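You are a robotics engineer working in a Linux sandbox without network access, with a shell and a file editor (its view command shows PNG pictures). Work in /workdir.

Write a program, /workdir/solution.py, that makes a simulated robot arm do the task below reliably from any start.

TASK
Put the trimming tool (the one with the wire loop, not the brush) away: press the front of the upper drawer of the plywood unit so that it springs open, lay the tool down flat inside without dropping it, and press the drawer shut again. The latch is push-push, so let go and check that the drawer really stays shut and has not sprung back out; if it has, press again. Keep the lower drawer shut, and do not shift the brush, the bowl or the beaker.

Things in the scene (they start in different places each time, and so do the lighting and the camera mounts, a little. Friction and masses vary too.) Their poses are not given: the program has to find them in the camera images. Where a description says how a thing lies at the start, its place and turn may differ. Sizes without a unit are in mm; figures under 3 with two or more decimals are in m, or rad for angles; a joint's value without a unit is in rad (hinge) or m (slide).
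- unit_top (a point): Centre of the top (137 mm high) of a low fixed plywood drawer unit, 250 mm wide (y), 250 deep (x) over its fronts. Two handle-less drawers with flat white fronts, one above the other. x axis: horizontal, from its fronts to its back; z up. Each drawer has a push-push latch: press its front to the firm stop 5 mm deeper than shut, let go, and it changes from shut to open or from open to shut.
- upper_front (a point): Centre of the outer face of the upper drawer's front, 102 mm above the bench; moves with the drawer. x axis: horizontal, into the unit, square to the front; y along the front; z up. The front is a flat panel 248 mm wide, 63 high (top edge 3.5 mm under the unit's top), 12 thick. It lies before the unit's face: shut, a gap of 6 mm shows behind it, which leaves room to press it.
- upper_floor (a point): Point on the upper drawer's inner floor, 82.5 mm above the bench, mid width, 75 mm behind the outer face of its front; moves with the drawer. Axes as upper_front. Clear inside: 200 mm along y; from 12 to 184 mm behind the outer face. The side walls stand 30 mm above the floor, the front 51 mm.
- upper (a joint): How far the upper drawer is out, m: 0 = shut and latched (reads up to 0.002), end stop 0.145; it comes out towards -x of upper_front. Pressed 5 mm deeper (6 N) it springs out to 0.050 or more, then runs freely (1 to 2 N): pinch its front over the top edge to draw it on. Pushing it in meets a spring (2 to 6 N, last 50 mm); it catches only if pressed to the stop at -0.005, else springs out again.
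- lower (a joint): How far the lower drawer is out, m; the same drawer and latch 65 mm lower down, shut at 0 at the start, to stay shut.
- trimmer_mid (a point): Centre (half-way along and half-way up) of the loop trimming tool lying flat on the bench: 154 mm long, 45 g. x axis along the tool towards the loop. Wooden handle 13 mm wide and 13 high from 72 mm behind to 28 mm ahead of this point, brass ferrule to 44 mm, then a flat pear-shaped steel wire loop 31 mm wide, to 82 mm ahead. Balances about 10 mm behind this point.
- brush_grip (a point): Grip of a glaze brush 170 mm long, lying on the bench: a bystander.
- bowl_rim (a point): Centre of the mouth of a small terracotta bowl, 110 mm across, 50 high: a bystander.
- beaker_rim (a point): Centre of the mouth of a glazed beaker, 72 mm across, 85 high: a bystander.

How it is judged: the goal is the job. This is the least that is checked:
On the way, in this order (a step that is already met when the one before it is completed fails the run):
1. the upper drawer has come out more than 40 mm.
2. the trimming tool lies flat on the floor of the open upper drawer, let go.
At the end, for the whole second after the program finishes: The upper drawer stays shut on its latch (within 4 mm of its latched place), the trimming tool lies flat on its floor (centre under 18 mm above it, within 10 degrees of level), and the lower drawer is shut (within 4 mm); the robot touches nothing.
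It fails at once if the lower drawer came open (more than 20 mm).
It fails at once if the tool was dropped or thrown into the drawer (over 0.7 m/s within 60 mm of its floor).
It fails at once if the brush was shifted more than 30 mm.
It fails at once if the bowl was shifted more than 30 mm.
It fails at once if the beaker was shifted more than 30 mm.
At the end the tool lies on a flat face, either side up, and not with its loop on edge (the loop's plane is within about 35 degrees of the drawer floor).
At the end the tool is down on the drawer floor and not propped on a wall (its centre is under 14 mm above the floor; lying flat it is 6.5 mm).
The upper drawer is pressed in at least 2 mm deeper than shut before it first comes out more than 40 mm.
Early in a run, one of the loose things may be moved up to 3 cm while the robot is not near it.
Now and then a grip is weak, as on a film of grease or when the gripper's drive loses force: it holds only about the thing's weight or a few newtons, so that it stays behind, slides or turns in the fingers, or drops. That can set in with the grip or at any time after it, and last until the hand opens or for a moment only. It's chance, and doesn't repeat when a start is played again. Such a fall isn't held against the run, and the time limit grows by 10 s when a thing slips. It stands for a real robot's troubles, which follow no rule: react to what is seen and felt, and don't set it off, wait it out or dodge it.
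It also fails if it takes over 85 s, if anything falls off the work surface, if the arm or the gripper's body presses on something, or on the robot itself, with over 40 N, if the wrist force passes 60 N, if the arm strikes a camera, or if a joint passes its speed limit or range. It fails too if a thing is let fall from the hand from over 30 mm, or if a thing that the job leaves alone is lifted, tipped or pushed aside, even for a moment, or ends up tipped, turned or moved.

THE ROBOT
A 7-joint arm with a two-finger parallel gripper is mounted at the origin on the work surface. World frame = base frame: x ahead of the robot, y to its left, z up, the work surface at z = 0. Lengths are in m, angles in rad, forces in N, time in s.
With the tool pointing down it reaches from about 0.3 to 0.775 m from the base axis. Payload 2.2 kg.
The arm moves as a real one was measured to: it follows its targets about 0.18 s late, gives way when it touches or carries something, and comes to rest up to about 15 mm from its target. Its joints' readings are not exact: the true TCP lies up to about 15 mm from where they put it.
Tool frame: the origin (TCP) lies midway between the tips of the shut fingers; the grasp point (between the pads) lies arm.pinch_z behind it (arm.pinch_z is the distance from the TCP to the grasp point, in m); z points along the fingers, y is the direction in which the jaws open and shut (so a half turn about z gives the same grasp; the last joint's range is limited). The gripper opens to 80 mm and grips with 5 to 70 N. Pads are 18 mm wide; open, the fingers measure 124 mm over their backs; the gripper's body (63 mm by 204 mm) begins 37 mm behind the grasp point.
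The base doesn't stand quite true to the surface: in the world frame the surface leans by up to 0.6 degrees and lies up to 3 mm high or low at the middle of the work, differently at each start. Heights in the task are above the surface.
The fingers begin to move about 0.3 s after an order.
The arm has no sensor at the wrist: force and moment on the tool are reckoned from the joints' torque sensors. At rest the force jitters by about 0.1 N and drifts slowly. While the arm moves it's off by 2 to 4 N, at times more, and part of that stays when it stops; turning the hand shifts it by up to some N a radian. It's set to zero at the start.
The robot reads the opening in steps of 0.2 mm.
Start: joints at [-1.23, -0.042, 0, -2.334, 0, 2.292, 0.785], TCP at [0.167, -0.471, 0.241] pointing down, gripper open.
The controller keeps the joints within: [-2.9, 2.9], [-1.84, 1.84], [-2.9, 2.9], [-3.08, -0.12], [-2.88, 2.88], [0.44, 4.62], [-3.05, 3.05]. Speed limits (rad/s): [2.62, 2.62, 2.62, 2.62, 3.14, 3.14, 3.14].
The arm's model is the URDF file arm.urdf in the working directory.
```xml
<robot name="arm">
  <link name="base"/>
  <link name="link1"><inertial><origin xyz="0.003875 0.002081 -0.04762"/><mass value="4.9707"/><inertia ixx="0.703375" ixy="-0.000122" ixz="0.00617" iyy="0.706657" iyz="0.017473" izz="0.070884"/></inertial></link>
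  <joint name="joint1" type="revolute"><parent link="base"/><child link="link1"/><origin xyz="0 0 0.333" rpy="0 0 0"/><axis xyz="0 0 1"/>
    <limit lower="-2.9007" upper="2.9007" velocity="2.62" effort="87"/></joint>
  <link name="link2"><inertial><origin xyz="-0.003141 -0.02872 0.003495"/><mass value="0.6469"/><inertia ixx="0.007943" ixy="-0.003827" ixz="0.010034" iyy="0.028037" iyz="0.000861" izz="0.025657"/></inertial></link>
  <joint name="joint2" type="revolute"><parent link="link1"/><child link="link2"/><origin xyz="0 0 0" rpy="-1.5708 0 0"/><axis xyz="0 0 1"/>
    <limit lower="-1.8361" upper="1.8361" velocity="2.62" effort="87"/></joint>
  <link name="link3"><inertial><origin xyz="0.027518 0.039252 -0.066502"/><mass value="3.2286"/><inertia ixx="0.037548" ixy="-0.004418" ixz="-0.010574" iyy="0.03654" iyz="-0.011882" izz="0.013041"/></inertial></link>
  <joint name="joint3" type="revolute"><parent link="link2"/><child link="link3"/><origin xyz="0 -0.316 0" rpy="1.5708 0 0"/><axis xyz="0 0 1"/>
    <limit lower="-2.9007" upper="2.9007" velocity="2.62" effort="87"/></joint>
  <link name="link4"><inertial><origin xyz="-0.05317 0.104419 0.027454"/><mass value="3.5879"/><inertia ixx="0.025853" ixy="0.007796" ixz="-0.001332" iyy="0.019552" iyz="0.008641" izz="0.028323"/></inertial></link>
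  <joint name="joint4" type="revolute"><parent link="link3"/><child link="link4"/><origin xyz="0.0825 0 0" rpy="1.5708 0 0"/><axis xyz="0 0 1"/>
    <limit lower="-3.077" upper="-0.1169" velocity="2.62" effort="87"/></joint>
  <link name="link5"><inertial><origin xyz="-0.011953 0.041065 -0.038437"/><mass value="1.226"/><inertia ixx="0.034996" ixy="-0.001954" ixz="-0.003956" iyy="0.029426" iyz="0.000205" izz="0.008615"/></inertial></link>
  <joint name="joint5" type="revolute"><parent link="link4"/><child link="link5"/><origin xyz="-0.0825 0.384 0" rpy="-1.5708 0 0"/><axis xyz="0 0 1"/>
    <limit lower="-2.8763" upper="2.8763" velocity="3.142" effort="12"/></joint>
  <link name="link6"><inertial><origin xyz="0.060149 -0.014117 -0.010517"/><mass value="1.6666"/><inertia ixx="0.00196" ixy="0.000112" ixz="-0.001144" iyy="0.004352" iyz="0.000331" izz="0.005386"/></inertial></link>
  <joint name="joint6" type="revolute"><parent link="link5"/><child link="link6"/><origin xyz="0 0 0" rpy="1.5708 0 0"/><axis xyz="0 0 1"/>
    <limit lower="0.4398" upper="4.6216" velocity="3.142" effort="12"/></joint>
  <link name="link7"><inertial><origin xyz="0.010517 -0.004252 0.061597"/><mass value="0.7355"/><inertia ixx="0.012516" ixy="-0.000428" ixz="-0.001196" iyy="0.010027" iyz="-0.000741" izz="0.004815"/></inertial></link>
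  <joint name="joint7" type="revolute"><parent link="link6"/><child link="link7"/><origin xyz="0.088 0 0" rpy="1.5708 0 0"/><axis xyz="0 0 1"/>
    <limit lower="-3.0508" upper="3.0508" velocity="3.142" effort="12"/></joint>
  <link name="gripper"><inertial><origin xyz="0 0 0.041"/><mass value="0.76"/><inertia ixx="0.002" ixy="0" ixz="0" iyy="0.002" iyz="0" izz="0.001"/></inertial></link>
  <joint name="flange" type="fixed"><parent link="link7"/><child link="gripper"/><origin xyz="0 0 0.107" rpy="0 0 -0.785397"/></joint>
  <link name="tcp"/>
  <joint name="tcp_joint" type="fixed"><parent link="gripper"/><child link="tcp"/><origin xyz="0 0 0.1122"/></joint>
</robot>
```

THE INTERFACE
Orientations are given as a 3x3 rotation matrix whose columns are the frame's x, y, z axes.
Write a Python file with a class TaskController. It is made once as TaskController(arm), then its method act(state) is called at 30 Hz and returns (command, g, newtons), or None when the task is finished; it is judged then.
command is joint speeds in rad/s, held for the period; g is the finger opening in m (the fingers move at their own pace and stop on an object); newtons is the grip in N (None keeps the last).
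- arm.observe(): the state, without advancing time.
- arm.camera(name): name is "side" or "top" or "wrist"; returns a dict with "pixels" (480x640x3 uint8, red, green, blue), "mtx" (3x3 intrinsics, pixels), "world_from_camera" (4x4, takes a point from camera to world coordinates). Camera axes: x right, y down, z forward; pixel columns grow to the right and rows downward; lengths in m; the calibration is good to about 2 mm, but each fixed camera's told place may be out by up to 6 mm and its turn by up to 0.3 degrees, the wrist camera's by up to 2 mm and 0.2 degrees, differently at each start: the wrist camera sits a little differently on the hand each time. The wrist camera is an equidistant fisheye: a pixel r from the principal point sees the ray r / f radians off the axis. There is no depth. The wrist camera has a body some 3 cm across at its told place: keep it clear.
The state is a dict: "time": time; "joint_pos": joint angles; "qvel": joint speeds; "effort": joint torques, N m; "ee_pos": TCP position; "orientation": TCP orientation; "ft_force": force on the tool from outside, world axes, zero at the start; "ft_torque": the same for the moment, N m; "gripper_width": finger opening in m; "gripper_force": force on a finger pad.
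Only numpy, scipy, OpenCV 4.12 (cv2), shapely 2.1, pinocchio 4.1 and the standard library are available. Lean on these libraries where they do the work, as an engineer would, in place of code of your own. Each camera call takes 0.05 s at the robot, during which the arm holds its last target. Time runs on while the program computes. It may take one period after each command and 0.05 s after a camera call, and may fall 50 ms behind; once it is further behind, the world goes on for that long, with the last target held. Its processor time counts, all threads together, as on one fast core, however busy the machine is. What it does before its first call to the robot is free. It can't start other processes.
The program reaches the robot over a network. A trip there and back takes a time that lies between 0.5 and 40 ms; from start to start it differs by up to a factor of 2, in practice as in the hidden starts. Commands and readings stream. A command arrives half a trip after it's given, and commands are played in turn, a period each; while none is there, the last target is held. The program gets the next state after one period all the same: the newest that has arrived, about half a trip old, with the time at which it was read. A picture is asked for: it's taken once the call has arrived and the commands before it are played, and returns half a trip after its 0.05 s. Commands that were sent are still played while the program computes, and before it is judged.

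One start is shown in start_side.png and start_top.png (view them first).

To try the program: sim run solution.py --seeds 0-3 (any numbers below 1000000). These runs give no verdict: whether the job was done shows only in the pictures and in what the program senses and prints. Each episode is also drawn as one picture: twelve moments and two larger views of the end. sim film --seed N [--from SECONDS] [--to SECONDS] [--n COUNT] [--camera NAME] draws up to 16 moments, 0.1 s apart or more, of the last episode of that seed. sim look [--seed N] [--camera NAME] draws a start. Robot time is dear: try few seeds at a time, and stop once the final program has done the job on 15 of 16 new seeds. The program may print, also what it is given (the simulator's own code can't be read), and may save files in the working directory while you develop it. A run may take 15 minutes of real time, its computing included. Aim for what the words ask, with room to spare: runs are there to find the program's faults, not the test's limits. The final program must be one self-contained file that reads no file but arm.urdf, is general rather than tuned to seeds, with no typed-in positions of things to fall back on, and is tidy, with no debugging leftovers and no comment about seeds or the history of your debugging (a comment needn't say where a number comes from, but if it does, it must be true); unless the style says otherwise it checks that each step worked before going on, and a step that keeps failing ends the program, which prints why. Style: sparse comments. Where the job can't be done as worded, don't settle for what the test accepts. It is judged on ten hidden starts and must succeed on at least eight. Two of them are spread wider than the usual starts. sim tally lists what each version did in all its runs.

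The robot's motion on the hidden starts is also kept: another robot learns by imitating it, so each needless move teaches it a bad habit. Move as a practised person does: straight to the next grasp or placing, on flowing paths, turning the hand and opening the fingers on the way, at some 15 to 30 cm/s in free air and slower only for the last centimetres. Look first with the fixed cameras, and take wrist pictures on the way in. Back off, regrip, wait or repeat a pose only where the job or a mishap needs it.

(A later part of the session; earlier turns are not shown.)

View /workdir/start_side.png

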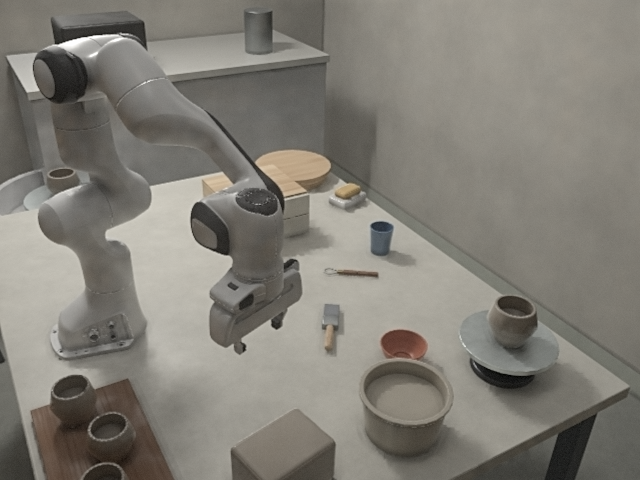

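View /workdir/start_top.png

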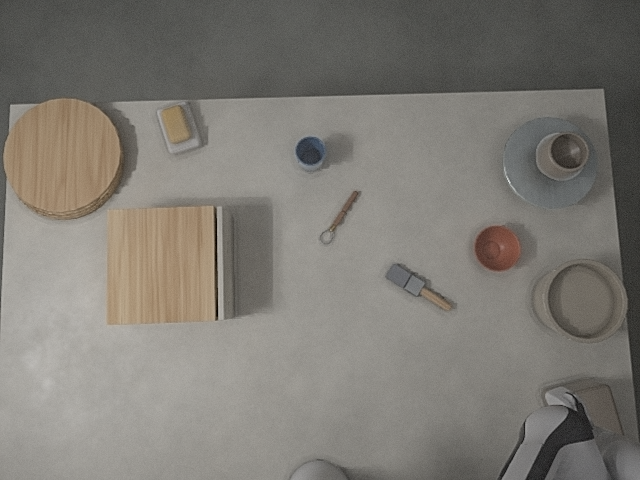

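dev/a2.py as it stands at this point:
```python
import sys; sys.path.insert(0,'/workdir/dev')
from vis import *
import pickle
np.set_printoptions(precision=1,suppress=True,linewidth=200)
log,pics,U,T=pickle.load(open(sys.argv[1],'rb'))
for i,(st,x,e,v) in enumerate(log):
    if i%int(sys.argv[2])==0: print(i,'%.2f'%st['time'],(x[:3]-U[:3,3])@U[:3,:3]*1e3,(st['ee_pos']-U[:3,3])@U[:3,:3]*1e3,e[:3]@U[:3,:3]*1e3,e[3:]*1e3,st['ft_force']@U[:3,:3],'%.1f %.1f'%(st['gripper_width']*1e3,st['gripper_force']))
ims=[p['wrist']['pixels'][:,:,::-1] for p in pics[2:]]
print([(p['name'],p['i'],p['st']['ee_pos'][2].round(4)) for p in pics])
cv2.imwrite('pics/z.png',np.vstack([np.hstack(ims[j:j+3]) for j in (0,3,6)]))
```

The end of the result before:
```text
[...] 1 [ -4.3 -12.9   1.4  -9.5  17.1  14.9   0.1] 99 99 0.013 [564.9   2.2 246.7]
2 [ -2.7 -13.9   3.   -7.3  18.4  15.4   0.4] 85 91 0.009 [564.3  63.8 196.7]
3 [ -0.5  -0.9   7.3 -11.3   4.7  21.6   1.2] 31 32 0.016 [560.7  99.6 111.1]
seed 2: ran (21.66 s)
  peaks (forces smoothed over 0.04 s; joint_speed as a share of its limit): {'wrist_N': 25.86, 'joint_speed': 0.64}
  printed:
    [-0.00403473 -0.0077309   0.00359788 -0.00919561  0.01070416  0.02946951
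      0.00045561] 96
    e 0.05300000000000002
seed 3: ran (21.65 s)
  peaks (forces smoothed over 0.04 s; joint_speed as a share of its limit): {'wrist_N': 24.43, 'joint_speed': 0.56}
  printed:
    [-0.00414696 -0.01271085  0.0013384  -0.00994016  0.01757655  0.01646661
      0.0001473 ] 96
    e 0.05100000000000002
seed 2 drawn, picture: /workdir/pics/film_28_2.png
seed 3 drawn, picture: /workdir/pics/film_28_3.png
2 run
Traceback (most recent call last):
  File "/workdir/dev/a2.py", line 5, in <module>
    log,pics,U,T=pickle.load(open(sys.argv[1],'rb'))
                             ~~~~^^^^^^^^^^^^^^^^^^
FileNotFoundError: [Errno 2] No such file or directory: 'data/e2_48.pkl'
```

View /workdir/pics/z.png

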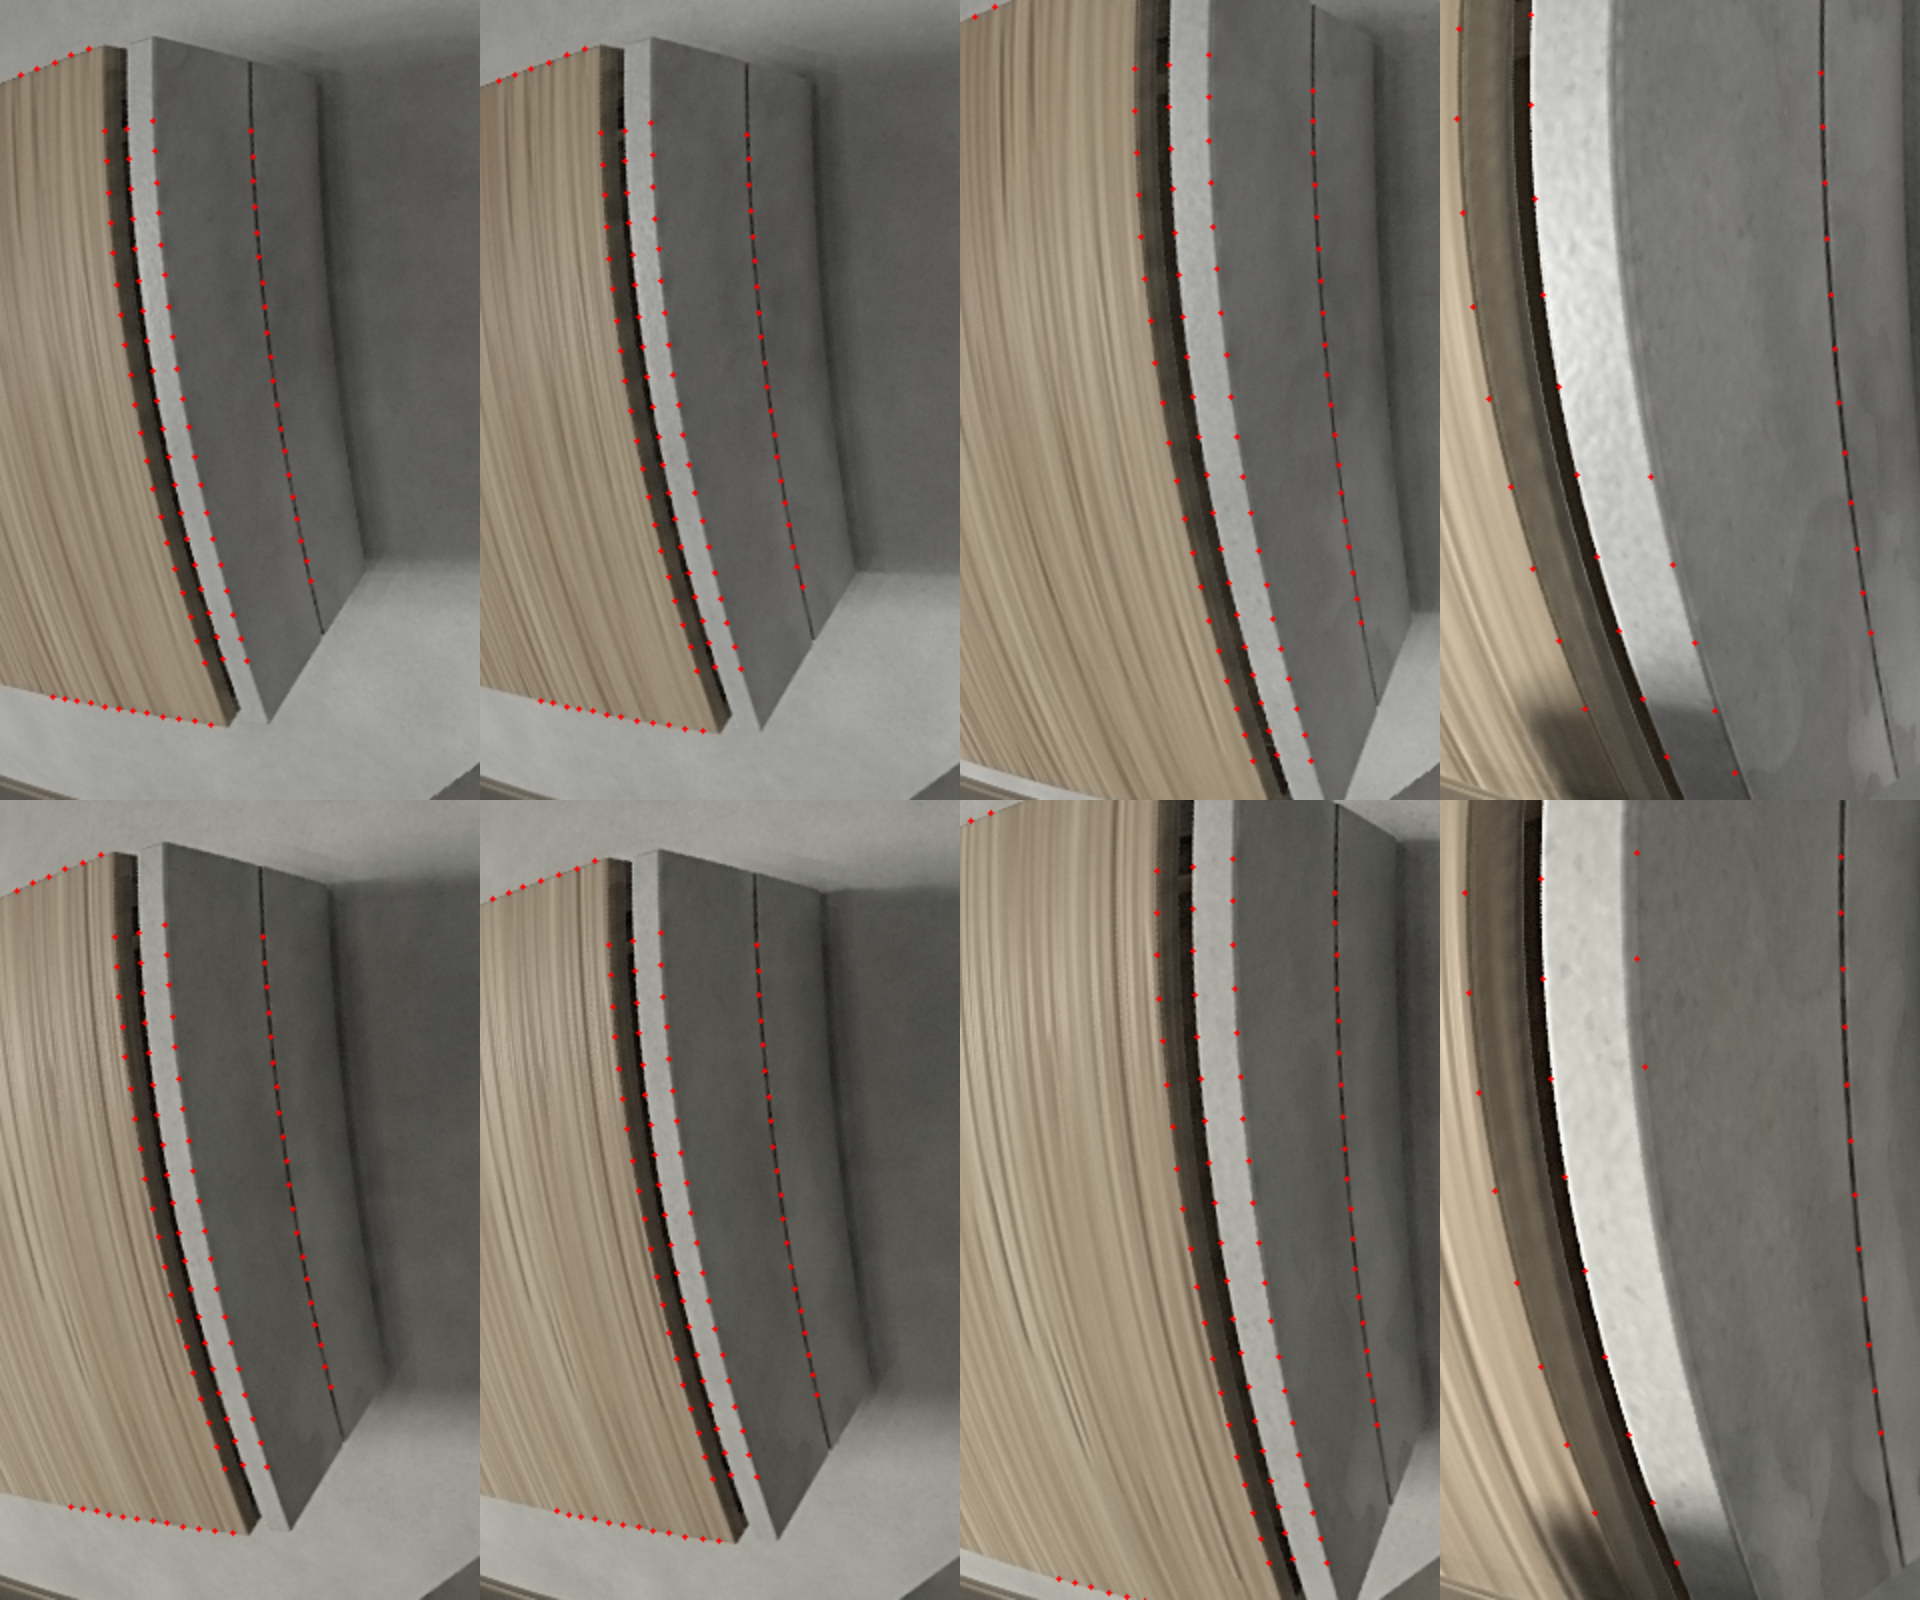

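```bash
cd /workdir; ls data/e2*; python3 dev/a2.py $(ls data/e2* | head -1) 5
```

View /workdir/pics/z.png

```text
data/e2_49.pkl
data/e2_57.pkl
0 0.00 [-703.3  184.2  230.8] [-703.5  184.2  230.8] [0. 0. 0.] [ 0. -0. -0.] [0. 0. 0.] 80.5 0.0
5 0.23 [-696.2  182.   230.9] [-703.4  184.3  230.7] [ 0.2 -0.2  0.1] [-0.3 -0.1  0.6] [-0.5 -0.1  0.1] 80.5 0.0
10 0.40 [-679.8  177.   231. ] [-698.1  183.   228.6] [ 0.9 -0.7  2.3] [-0.6 -0.2  3.2] [-1.2 -0.1  0.4] 80.4 0.0
15 0.57 [-655.4  169.6  231.2] [-682.3  177.4  228.3] [-0.   0.3  2.7] [4.6 1.8 1.7] [-1.2  0.4 -0.2] 67.2 0.0
20 0.73 [-624.2  160.1  231.4] [-658.5  170.   231.5] [-0.9  0.6 -0.2] [ 6.   2.6 -1.8] [-1.8  0.  -0.2] 50.7 0.0
25 0.90 [-587.2  148.9  231.7] [-627.8  161.2  233. ] [-1.5  0.2 -1.5] [ 4.7  2.4 -4.8] [-1.1  0.7 -0.4] 34.1 0.0
30 1.07 [-545.8  136.3  232. ] [-591.1  150.4  231.6] [-2.2 -0.   0.2] [ 1.1  0.6 -5.2] [-1.3  0.5  0.6] 17.4 0.0
35 1.23 [-501.   122.7  232.3] [-550.4  137.2  230.8] [-2.3  0.7  1.3] [ 0.4  0.1 -3.3] [0.2 0.9 0.6] 2.0 0.0
40 1.40 [-454.1  108.4  232.7] [-506.6  122.8  232.5] [-2.   1.6 -0.1] [ 1.4  0.7 -4.7] [-0.2 -0.3 -0.3] 0.5 0.0
45 1.57 [-406.3   93.9  233. ] [-460.1  109.6  234. ] [-2.   0.6 -1.3] [-0.7 -1.8 -5.2] [-0.6  0.3  0.3] 0.5 0.0
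50 1.73 [-358.7   79.4  233.4] [-412.7   96.   233.2] [-1.9 -0.3 -0.2] [-0.9 -2.8 -4.3] [ 0.6  0.9 -0.5] 0.5 0.0
55 1.90 [-312.5   65.3  233.7] [-365.4   82.3  232.6] [-1.7 -1.1  0.7] [-1.4 -4.8 -3.8] [ 0.3 -0.2  0.4] 0.5 0.0
60 2.07 [-268.9   52.1  234.1] [-319.5   70.   233. ] [-1.3 -2.9  0.7] [-0.8 -4.8 -3.4] [-0.4 -0.  -0.6] 0.5 0.0
65 2.23 [-229.1   40.   234.4] [-276.8   54.1  233.2] [ 0.  -0.2  0.9] [ 0.4 -1.5 -2.3] [ 1.1  1.  -0.2] 0.5 0.0
70 2.40 [-194.3   29.4  234.6] [-237.1   40.3  232.4] [0.7 1.4 2. ] [ 0.1 -4.4 -1. ] [ 0.3 -1.   0.5] 0.5 0.0
75 2.57 [-165.7   20.7  234.8] [-201.    30.3  232.5] [0.3 0.6 2.2] [ 0.4 -5.5 -0.3] [ 0.4  0.1 -0.3] 0.5 0.0
80 2.73 [-144.3   14.2  235. ] [-170.8   22.6  234.3] [-0.2 -0.6  0.6] [ 0.4 -0.9 -0.3] [ 0.9 -1.4 -0.2] 0.5 0.0
85 2.98 [-130.6   10.2  233.9] [-140.4   12.7  235.8] [-8.   2.5 -0.8] [ -0.1   3.5 -14.2] [ 0.5 -0.5 -1. ] 0.5 0.0
90 3.15 [-118.     8.2  221.5] [-132.6    9.5  233.6] [-0.5  1.4  0.2] [ 0.3 -0.6 -1.2] [ 0.  -1.1  0.8] 0.5 0.0
95 3.32 [-101.7    6.5  199.9] [-124.6    9.   223.1] [ 4.5 -0.5  0.3] [ 0.7 -3.7  6.9] [-0.8 -0.4  1.6] 0.5 0.0
100 3.48 [-82.1   4.4 173.9] [-105.6    7.9  203.1] [ 1.2 -1.3  0.3] [-0.1  1.2  2.9] [-0.8  0.1  0.8] 0.5 0.0
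105 3.65 [-62.9   2.4 148.4] [-83.6   6.  178.1] [-1.8 -1.4  0.3] [ 0.1 -0.3 -1.6] [0.5 0.4 0. ] 0.5 0.0
110 3.82 [-47.7   0.8 128.2] [-65.7   2.4 151.5] [-0.5  0.2  1.4] [ 0.2 -1.4  0.1] [0.9 0.8 0.6] 0.5 0.0
115 3.98 [-40.2   0.  118.3] [-51.4   0.2 129.3] [1.  0.8 2.7] [-0.1 -0.5  1.5] [ 0.5 -0.5 -0.8] 0.5 0.0
120 4.15 [-40.   0. 118.] [-41.4   0.6 118.8] [-0.5 -0.4  1.7] [-0.5  0.8 -0.2] [-0.1 -0.1 -0.4] 0.5 0.0
125 4.40 [-39.5  -0.  118. ] [-38.7   0.4 119.1] [-1.5 -0.3 -0.9] [-1.3  3.3 -0.5] [ 0.3 -1.   0.9] 0.5 0.0
130 4.57 [-36.8   0.  118. ] [-38.7   0.4 119. ] [-0.9 -0.4 -1. ] [-1.2  3.1  0.4] [ 0.6 -0.9  1.4] 0.5 0.0
135 4.73 [-32.   0. 118.] [-37.2  -0.1 118.3] [-0.1  0.1 -0.3] [-1.2  2.9  1.3] [ 0.4 -1.2  1.2] 0.5 0.0
140 4.90 [-25.5   0.  118. ] [-32.5  -0.4 118. ] [-0.3  0.4  0. ] [-0.  -0.8  0.6] [-0.1 -1.   0.2] 0.5 0.0
145 5.07 [-17.6   0.  118. ] [-25.8  -0.2 118.7] [-0.7  0.2 -0.7] [ 0.7 -3.2  0.2] [ 0.1 -0.1 -0.3] 0.5 0.0
150 5.23 [ -8.6   0.  118. ] [-17.9  -0.1 118.9] [-0.9  0.  -0.9] [-0.2 -0.4  0.4] [-0.4  0.4  0.5] 0.5 0.0
155 5.40 [  1.   0. 118.] [-12.8   0.1 118.7] [ 2.7 -0.1 -0.7] [ 1.1 -3.9  2.7] [-5.2  1.1  1.7] 0.5 2.8
160 5.57 [ 11.   0. 118.] [-10.3   0.1 118.8] [ 9.7 -0.1 -0.8] [ 3.4 -9.9  5. ] [-7.2  2.3  3.4] 0.5 3.9
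165 5.73 [ 19.   0. 118.] [ -8.9   0.1 118.9] [18.2 -0.2 -0.8] [  6.1 -12.    6.6] [-14.3   2.6   5.7] 0.5 7.7
170 5.90 [ 16.   0. 118.] [ -8.9   0.1 118.9] [26.3 -0.1 -0.9] [  8.  -13.    7.8] [-14.7   3.8   5.8] 0.5 7.9
175 6.07 [  0.7   0.  118. ] [ -9.1   0.1 118.8] [25.2 -0.1 -0.8] [  7.5 -11.4   7.9] [-11.8   4.4   6.7] 0.5 6.7
180 6.23 [-22.7   0.  118. ] [-10.   -0.4 118.6] [13.   0.3 -0.6] [-3.7 19.3 -5.5] [-2.4 -0.2  2.9] 0.5 2.0
185 6.40 [-48.4   0.  118. ] [-24.2  -0.4 118.2] [ 5.2  0.2 -0.2] [-5.1 24.7 -9.9] [-0.4  1.9  1.9] 0.5 1.0
190 6.57 [-68.8   0.  125. ] [-47.  -1. 117.] [3.  0.8 1.2] [-1.7 15.2 -4. ] [-0.   1.1 -0.1] 0.5 0.4
195 6.73 [-77.8   0.  139.6] [-67.1  -2.2 120.9] [2.  2.1 3.1] [ 0.5  7.3 -1.5] [ 0.4 -0.8 -1.9] 0.5 0.0
200 6.90 [-75.7   0.  152.3] [-76.4  -1.9 138.3] [ 0.6  1.8 -1. ] [ 2.4 -3.2 -2.3] [-0.1  0.1 -0.8] 10.5 0.0
205 7.07 [-75.   0. 155.] [-74.3  -0.7 154.4] [-1.6  0.6 -4.5] [ 0.3  1.6 -7.4] [-0.   0.6  0.1] 27.0 0.0
210 7.23 [-75.   0. 155.] [-73.9  -0.2 156.9] [-1.2  0.2 -2.5] [ 0.   1.7 -6.1] [ 0.2  1.  -0.3] 42.7 0.0
215 7.48 [-72.3  -0.  151.5] [-74.1   0.3 156.7] [-0.9 -0.3 -1.7] [ 0.5 -0.5 -1.3] [ 0.9  1.1 -0.3] 45.1 0.0
220 7.65 [-64.   -0.  140.4] [-73.9   0.7 153.4] [ 1.2 -0.7 -1.5] [ 1.3 -3.5  0.2] [-0.   0.9  0.4] 45.1 0.0
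225 7.82 [-54.3   0.  127.6] [-68.1   1.  139.2] [ 2.8 -1.   2.9] [ 1.1 -1.9  0.8] [ 0.1  0.6 -0.2] 45.1 0.0
230 7.98 [-47.7   0.  118.9] [-54.5   1.5 134.5] [-1.4 -1.5 -4.6] [-2.8  4.4 -2.8] [-0.3 -0.3  1.4] 45.1 0.0
235 8.15 [-47.  -0. 118.] [-47.6   1.8 121.7] [-1.4 -1.9 -1. ] [-1.4  0.1 -0.4] [0.6 0.4 0.2] 45.1 0.0
240 8.32 [-47.  -0. 118.] [-47.7   1.5 112.9] [ 0.5 -1.5  5.4] [ 0.1 -4.4  0.4] [ 0.4  0.3 -0.8] 45.1 0.0
245 8.48 [-47.  -0. 118.] [-46.7  -0.6 113.7] [-0.3  0.6  4.3] [-0.9 -0.8  0.4] [ 0.3 -0.8 -0.1] 44.9 0.0
250 8.65 [-47.  -0. 118.] [-45.6  -2.8 115.5] [-1.4  2.8  2.5] [-2.3  4.   0.4] [-0.5 -0.2 -0.3] 31.7 0.0
255 8.82 [-47.  -0. 118.] [-45.5  -2.8 115.5] [-1.5  2.8  2.5] [-2.3  4.1  0.5] [ 0.2 -0.9 -0.5] 15.2 0.0
260 8.98 [-48.2   0.  118. ] [-45.3  -2.8 115.5] [-1.7  2.8  2.5] [-2.4  4.1  0.3] [ 0.1 -2.1 -2.4] 12.1 20.0
265 9.15 [-60.  -0. 118.] [-45.5  -2.7 115.5] [-2.7  2.7  2.5] [-2.3  4.1  0.7] [ 1.3 -3.6 -4.5] 12.1 20.0
270 9.32 [-80.1  -0.  118. ] [-56.1  -2.5 115.3] [-2.2  2.5  2.7] [-2.   3.2 -3.8] [ 3.3 -4.  -6.8] 11.9 19.9
275 9.48 [-103.3    0.   118. ] [-78.3  -1.9 114.9] [1.4 1.9 3.1] [-1.8  2.5 -2.7] [ 2.6 -4.7 -8.4] 12.1 19.9
280 9.65 [-124.5    0.   118. ] [-101.3   -1.4  114.4] [1.9 1.3 3.6] [-1.3  0.3 -1.2] [ 2.8 -6.6 -9.1] 12.1 19.9
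285 9.82 [-138.4   -0.   118. ] [-122.    -0.9  113.9] [1.3 0.8 4.1] [-1.1 -1.8 -1.3] [  2.2  -5.4 -11.7] 12.1 19.9
290 9.98 [-141.   -0.  118.] [-137.2   -0.5  113.6] [1.5 0.5 4.4] [-1.  -3.1 -0.3] [  0.6  -7.  -13.2] 12.1 20.0
295 10.15 [-141.   -0.  118.] [-138.3   -0.5  113.6] [-2.1  0.5  4.4] [-2.1 -1.3 -1. ] [  3.   -7.4 -14. ] 12.1 19.9
300 10.32 [-141.   -0.  118.] [-138.3   -0.5  113.7] [-2.6  0.5  4.3] [-2.1 -1.2 -1.3] [  4.7  -7.6 -15.5] 12.1 19.9
305 10.48 [-141.   -0.  118.] [-138.4   -0.5  113.7] [-2.6  0.5  4.3] [-2.1 -1.2 -1.7] [  5.7  -8.  -16.7] 12.1 19.9
310 10.65 [-141.   -0.  118.] [-139.3   -0.5  116.1] [-1.7  0.5  1.9] [-2.5  2.5  0.2] [ 1.7 -0.9 -1.3] 16.0 0.0
315 10.82 [-141.    -0.   120.3] [-144.4    1.3  129.2] [  3.4  -1.3 -11.2] [-3.9 15.8  9. ] [-0.7 -0.1 -0. ] 31.9 0.0
320 10.98 [-141.    -0.   139.2] [-145.8    5.3  133.4] [  4.8  -5.3 -13. ] [-3.2  7.2  8.2] [-0.5 -0.7 -0.9] 44.1 0.0
325 11.15 [-141.    -0.   160.1] [-145.1    7.2  144.5] [ 4.1 -7.3 -8.2] [ -1.3 -16.9   5.3] [ 1.2  0.5 -1.4] 44.9 0.0
330 11.40 [-141.7   -0.9  164.8] [-140.4   -1.6  169.9] [ -0.6   1.5 -13.6] [-3.2  1.6  0.2] [0.3 0.5 0.9] 45.1 0.0
335 11.57 [-148.9   -9.8  162.9] [-140.5   -1.1  169.7] [-1.2  0.2 -6. ] [-3.  -1.   5.3] [ 0.5  1.1 -0.5] 45.1 0.0
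340 11.73 [-162.2  -26.5  159.2] [-146.7   -3.6  166.2] [-1.1 -4.9 -3.1] [ -2.3 -10.8  -7.8] [ 1.9  0.8 -0. ] 45.1 0.0
345 11.90 [-179.7  -48.4  154.5] [-160.5  -20.6  161.5] [ 0.5 -3.3 -1.6] [ -2.6 -12.3  -3.1] [0.7 0.8 0.5] 45.1 0.0
350 12.07 [-199.5  -73.1  149.2] [-176.   -44.7  157.2] [-0.7 -0.2 -1.8] [-3.  -7.1 22.8] [ 1.1  0.2 -0.4] 45.1 0.0
355 12.23 [-219.4  -98.   143.8] [-193.   -68.9  151.6] [-2.9 -0.2 -1.5] [-3.1 -1.5 78.1] [1.6 0.6 0.3] 45.1 0.0
360 12.40 [-237.5 -120.6  138.8] [-213.3  -92.3  145.4] [-2.5 -1.5 -0.6] [ -3.1  -0.3 141.3] [ 1.   1.4 -0.1] 45.1 0.0
365 12.57 [-251.9 -138.6  135. ] [-232.8 -114.6  140.7] [-1.4 -2.2 -0.9] [ -2.4  -1.8 172.3] [ 0.   1.7 -0.4] 45.1 0.0
370 12.73 [-260.4 -149.3  132.6] [-247.3 -133.8  137.3] [-1.9 -1.6 -1.6] [ -2.1   0.4 132.9] [ 0.8  0.7 -0.2] 45.1 0.0
375 12.97 [-262.  -151.2  130.4] [-258.6 -148.   133.1] [-0.1  0.8  0. ] [ -1.8   1.7 -45.9] [ 0.3  1.9 -0.6] 45.1 0.0
380 13.14 [-261.8 -151.   114.1] [-259.6 -148.5  131.8] [-1.9 -2.2 -1.3] [ -1.   -0.1 -29.6] [0.1 1.9 0.8] 45.1 0.0
385 13.31 [-261.5 -150.8   89.8] [-261.1 -148.9  119.2] [-0.7 -2.1 -2.7] [ -1.    0.  -20.8] [0.5 1.9 1.3] 45.1 0.0
390 13.47 [-261.3 -150.6   68.9] [-263.6 -149.4   92.6] [ 2.  -1.6  1.2] [ -0.4   2.9 -15.3] [-0.   2.4  0.1] 45.1 0.0
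395 13.64 [-261.2 -150.6   62.2] [-263.6 -148.6   68.9] [ 2.3 -2.2  3.8] [ -1.3  -2.5 -14.7] [ 0.9  0.6 -0.5] 45.1 0.0
400 13.81 [-261.2 -150.6   62.2] [-263.5 -150.1   61.4] [ 2.3 -0.5  2.2] [ -1.1  -1.1 -14.7] [ 0.1  1.1 -1.2] 45.1 0.0
405 14.05 [-261.2 -150.5   60.3] [-263.2 -152.2   62.9] [ 2.   1.6 -0.5] [-0.5  3.3 -9.7] [ 0.2  1.4 -1. ] 45.1 0.0
410 14.22 [-261.  -150.4   44.2] [-262.8 -151.9   61.9] [ 1.6  1.3 -1.6] [-1.   2.1 -7.8] [ 0.6  1.2 -0.1] 45.1 0.0
415 14.38 [-260.8 -150.2   26.4] [-262.4 -149.8   48. ] [ 1.4 -0.7 -1.4] [-1.6 -0.5 -7. ] [0.2 1.7 1.4] 45.1 0.0
420 14.55 [-260.8 -150.2   22.2] [-261.9 -147.8   27.4] [ 1.  -2.5  2.2] [-1.7 -1.3 -5. ] [ 0.3  2.3 -0.5] 45.1 0.0
425 14.72 [-260.8 -150.2   22.2] [-261.5 -149.2   21.2] [ 0.7 -1.   1.9] [-1.5  0.3 -3.6] [ 0.3  1.2 -0.9] 45.1 0.0
430 14.96 [-260.8 -150.2   22. ] [-261.2 -152.4   23.3] [ 0.4  2.2 -1. ] [-0.4  6.5 -2.6] [ 0.1  2.3 -0.6] 45.1 0.0
435 15.12 [-260.8 -150.2   20.7] [-261.2 -152.4   23.2] [ 0.4  2.2 -1.2] [-0.4  6.3 -2.2] [ 0.1  2.4 -0.2] 45.1 0.0
440 15.29 [-260.7 -150.2   18.3] [-261.1 -151.7   22. ] [ 0.4  1.5 -1.1] [-0.8  4.2 -1.5] [ 0.2  2.  -0.2] 45.1 0.0
445 15.46 [-260.7 -150.1   14.9] [-260.9 -150.5   19.6] [ 0.2  0.3 -0.9] [-1.5  0.2 -0.9] [0.4 1.6 1.1] 45.1 0.0
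450 15.62 [-260.7 -150.1   10.8] [-260.9 -149.1   16.6] [ 0.2 -1.1 -1.1] [-1.8 -3.9 -0.8] [0.6 2.2 0.9] 45.1 0.0
455 15.79 [-260.6 -150.1    6.1] [-260.9 -148.9   13.1] [ 0.2 -1.2 -1.6] [-1.  -1.7 -0.7] [0.4 2.7 0.5] 45.1 0.0
460 15.96 [-260.6 -150.1    5.1] [-260.  -150.2   11.4] [-0.6  0.1 -4.5] [-0.3  4.1 -1.1] [1.3 2.8 4.2] 45.1 1.6
465 16.20 [-260.6 -150.1    7.5] [-259.7 -150.6   11.3] [-0.9  0.6 -6. ] [-0.1  4.9 -0.8] [1.  2.8 3.7] 45.1 1.2
470 16.37 [-260.7 -150.1   14.1] [-259.7 -150.7   11.4] [-0.9  0.6 -4.1] [ 0.   4.9 -0.8] [0.9 2.7 3.2] 45.1 1.0
475 16.53 [-260.7 -150.1   14.4] [-259.8 -149.8   11.7] [-0.9 -0.3  1.1] [-0.8  0.3 -0.8] [0.2 1.9 1.4] 45.1 0.3
480 16.70 [-260.7 -150.1   14.4] [-259.8 -149.5   12. ] [-0.9 -0.6  2.2] [-0.9 -1.3 -0.8] [0.6 1.9 0.8] 45.1 0.0
485 16.87 [-260.7 -150.1   14.4] [-259.8 -150.1   14.1] [-0.9 -0.   0.3] [-0.6 -0.4 -0.8] [-0.3  2.2  0.1] 45.1 0.0
490 17.03 [-260.7 -150.1   14.4] [-259.8 -150.7   16.1] [-0.9  0.6 -1.6] [-0.4  0.8 -0.6] [-0.4  1.8 -0.7] 41.0 0.0
495 17.20 [-260.7 -150.1   14.4] [-259.8 -150.5   16. ] [-0.9  0.4 -1.6] [-0.4  0.1 -0.5] [-0.2  2.1 -0.7] 25.1 0.0
500 17.37 [-260.7 -150.1   14.4] [-259.8 -150.    15.7] [-0.9 -0.1 -1.2] [-0.5 -0.8 -0.6] [-0.1  2.2 -0.5] 8.5 0.0
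505 17.53 [-260.7 -150.1   14.9] [-259.8 -149.9   15.6] [-0.9 -0.3 -1.1] [-0.6 -1.1 -0.5] [-0.2  1.9 -1. ] 0.5 0.0
510 17.77 [-260.9 -150.3   29.8] [-259.8 -149.9   15.7] [-0.9 -0.2 -0.5] [-0.5 -0.9 -0.5] [-0.3  2.3 -1.1] 0.5 0.0
515 17.94 [-261.2 -150.5   59.5] [-259.9 -151.4   24.7] [-0.9  1.1  3. ] [ 0.   1.7 -0.5] [-0.4  1.9 -2.3] 0.5 0.0
520 18.11 [-261.6 -150.9   95.7] [-260.3 -152.8   53.4] [-0.9  2.1  1.4] [ 0.4  2.3 -0.5] [ 0.4  2.  -0.5] 0.5 0.0
525 18.27 [-262.  -151.2  130.3] [-260.8 -152.5   91.4] [-0.7  1.4 -1.8] [ 0.7  2.1 -0.5] [0.2 1.2 0.2] 0.5 0.0
530 18.44 [-262.2 -151.4  155. ] [-261.3 -151.1  126.6] [-0.6 -0.3 -2.4] [ 0.6  0.1 -0.4] [-0.3  2.3  0.8] 0.5 0.0
535 18.61 [-262.  -151.2  162.2] [-261.8 -149.4  151.3] [-0.4 -2.1 -0.9] [ 0.1 -4.1 -0.2] [0.3 2.3 0. ] 0.5 0.0
540 18.86 [-252.5 -144.1  163.1] [-261.9 -150.7  160.1] [ 0.1 -0.5  0.6] [ 0.3 -3.4  4. ] [ 0.3  1.9 -0.4] 0.5 0.0
545 19.02 [-231.9 -128.7  164.9] [-255.  -146.7  159.4] [1.2 1.6 3.4] [ 3.1 -4.7 28.4] [-1.3  1.5 -0.9] 0.5 0.0
550 19.19 [-203.8 -107.6  167.4] [-233.1 -133.   162.3] [-1.9  1.8  2.3] [ 5.2  5.2 22.5] [ 0.1  0.5 -0.3] 0.5 0.0
555 19.36 [-171.2  -83.3  170.2] [-205.9 -110.7  168.6] [-2.2 -0.6 -1.6] [ 5.   4.6 12.8] [-0.   1.2 -0.6] 0.5 0.0
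560 19.52 [-137.7  -58.2  173.2] [-176.   -85.3  172.4] [-0.5 -2.3 -2.6] [ 4.7  1.1 17.6] [-0.5  2.1 -0.1] 0.5 0.0
565 19.69 [-106.6  -34.9  175.9] [-142.4  -60.8  172.3] [-0.8 -1.9  0.4] [ 4.7  1.  18.8] [-0.7  1.1  0.2] 0.5 0.0
570 19.86 [-81.  -15.8 178.1] [-110.3  -38.2  173. ] [-1.5 -1.   2.4] [ 5.  -1.2 10.5] [ 0.7  1.8 -1.8] 0.5 0.0
575 20.02 [-64.5  -3.4 179.6] [-84.8 -19.3 177. ] [-0.6 -0.1  0.8] [4.9 0.  6.6] [ 0.7  1.1 -0.3] 0.5 0.0
[('u0', 84, np.float64(0.2407)), ('u1', 123, np.float64(0.1227)), ('open', 212, np.float64(0.1611)), ('pulled', 329, np.float64(0.1665)), ('t0', 374, np.float64(0.1424)), ('t1', 404, np.float64(0.0706)), ('t2', 428, np.float64(0.0304)), ('touch', 463, np.float64(0.0192)), ('grip', 505, np.float64(0.0233)), ('lift', 535, np.float64(0.159)), ('over', 580, np.float64(0.1847))]
```

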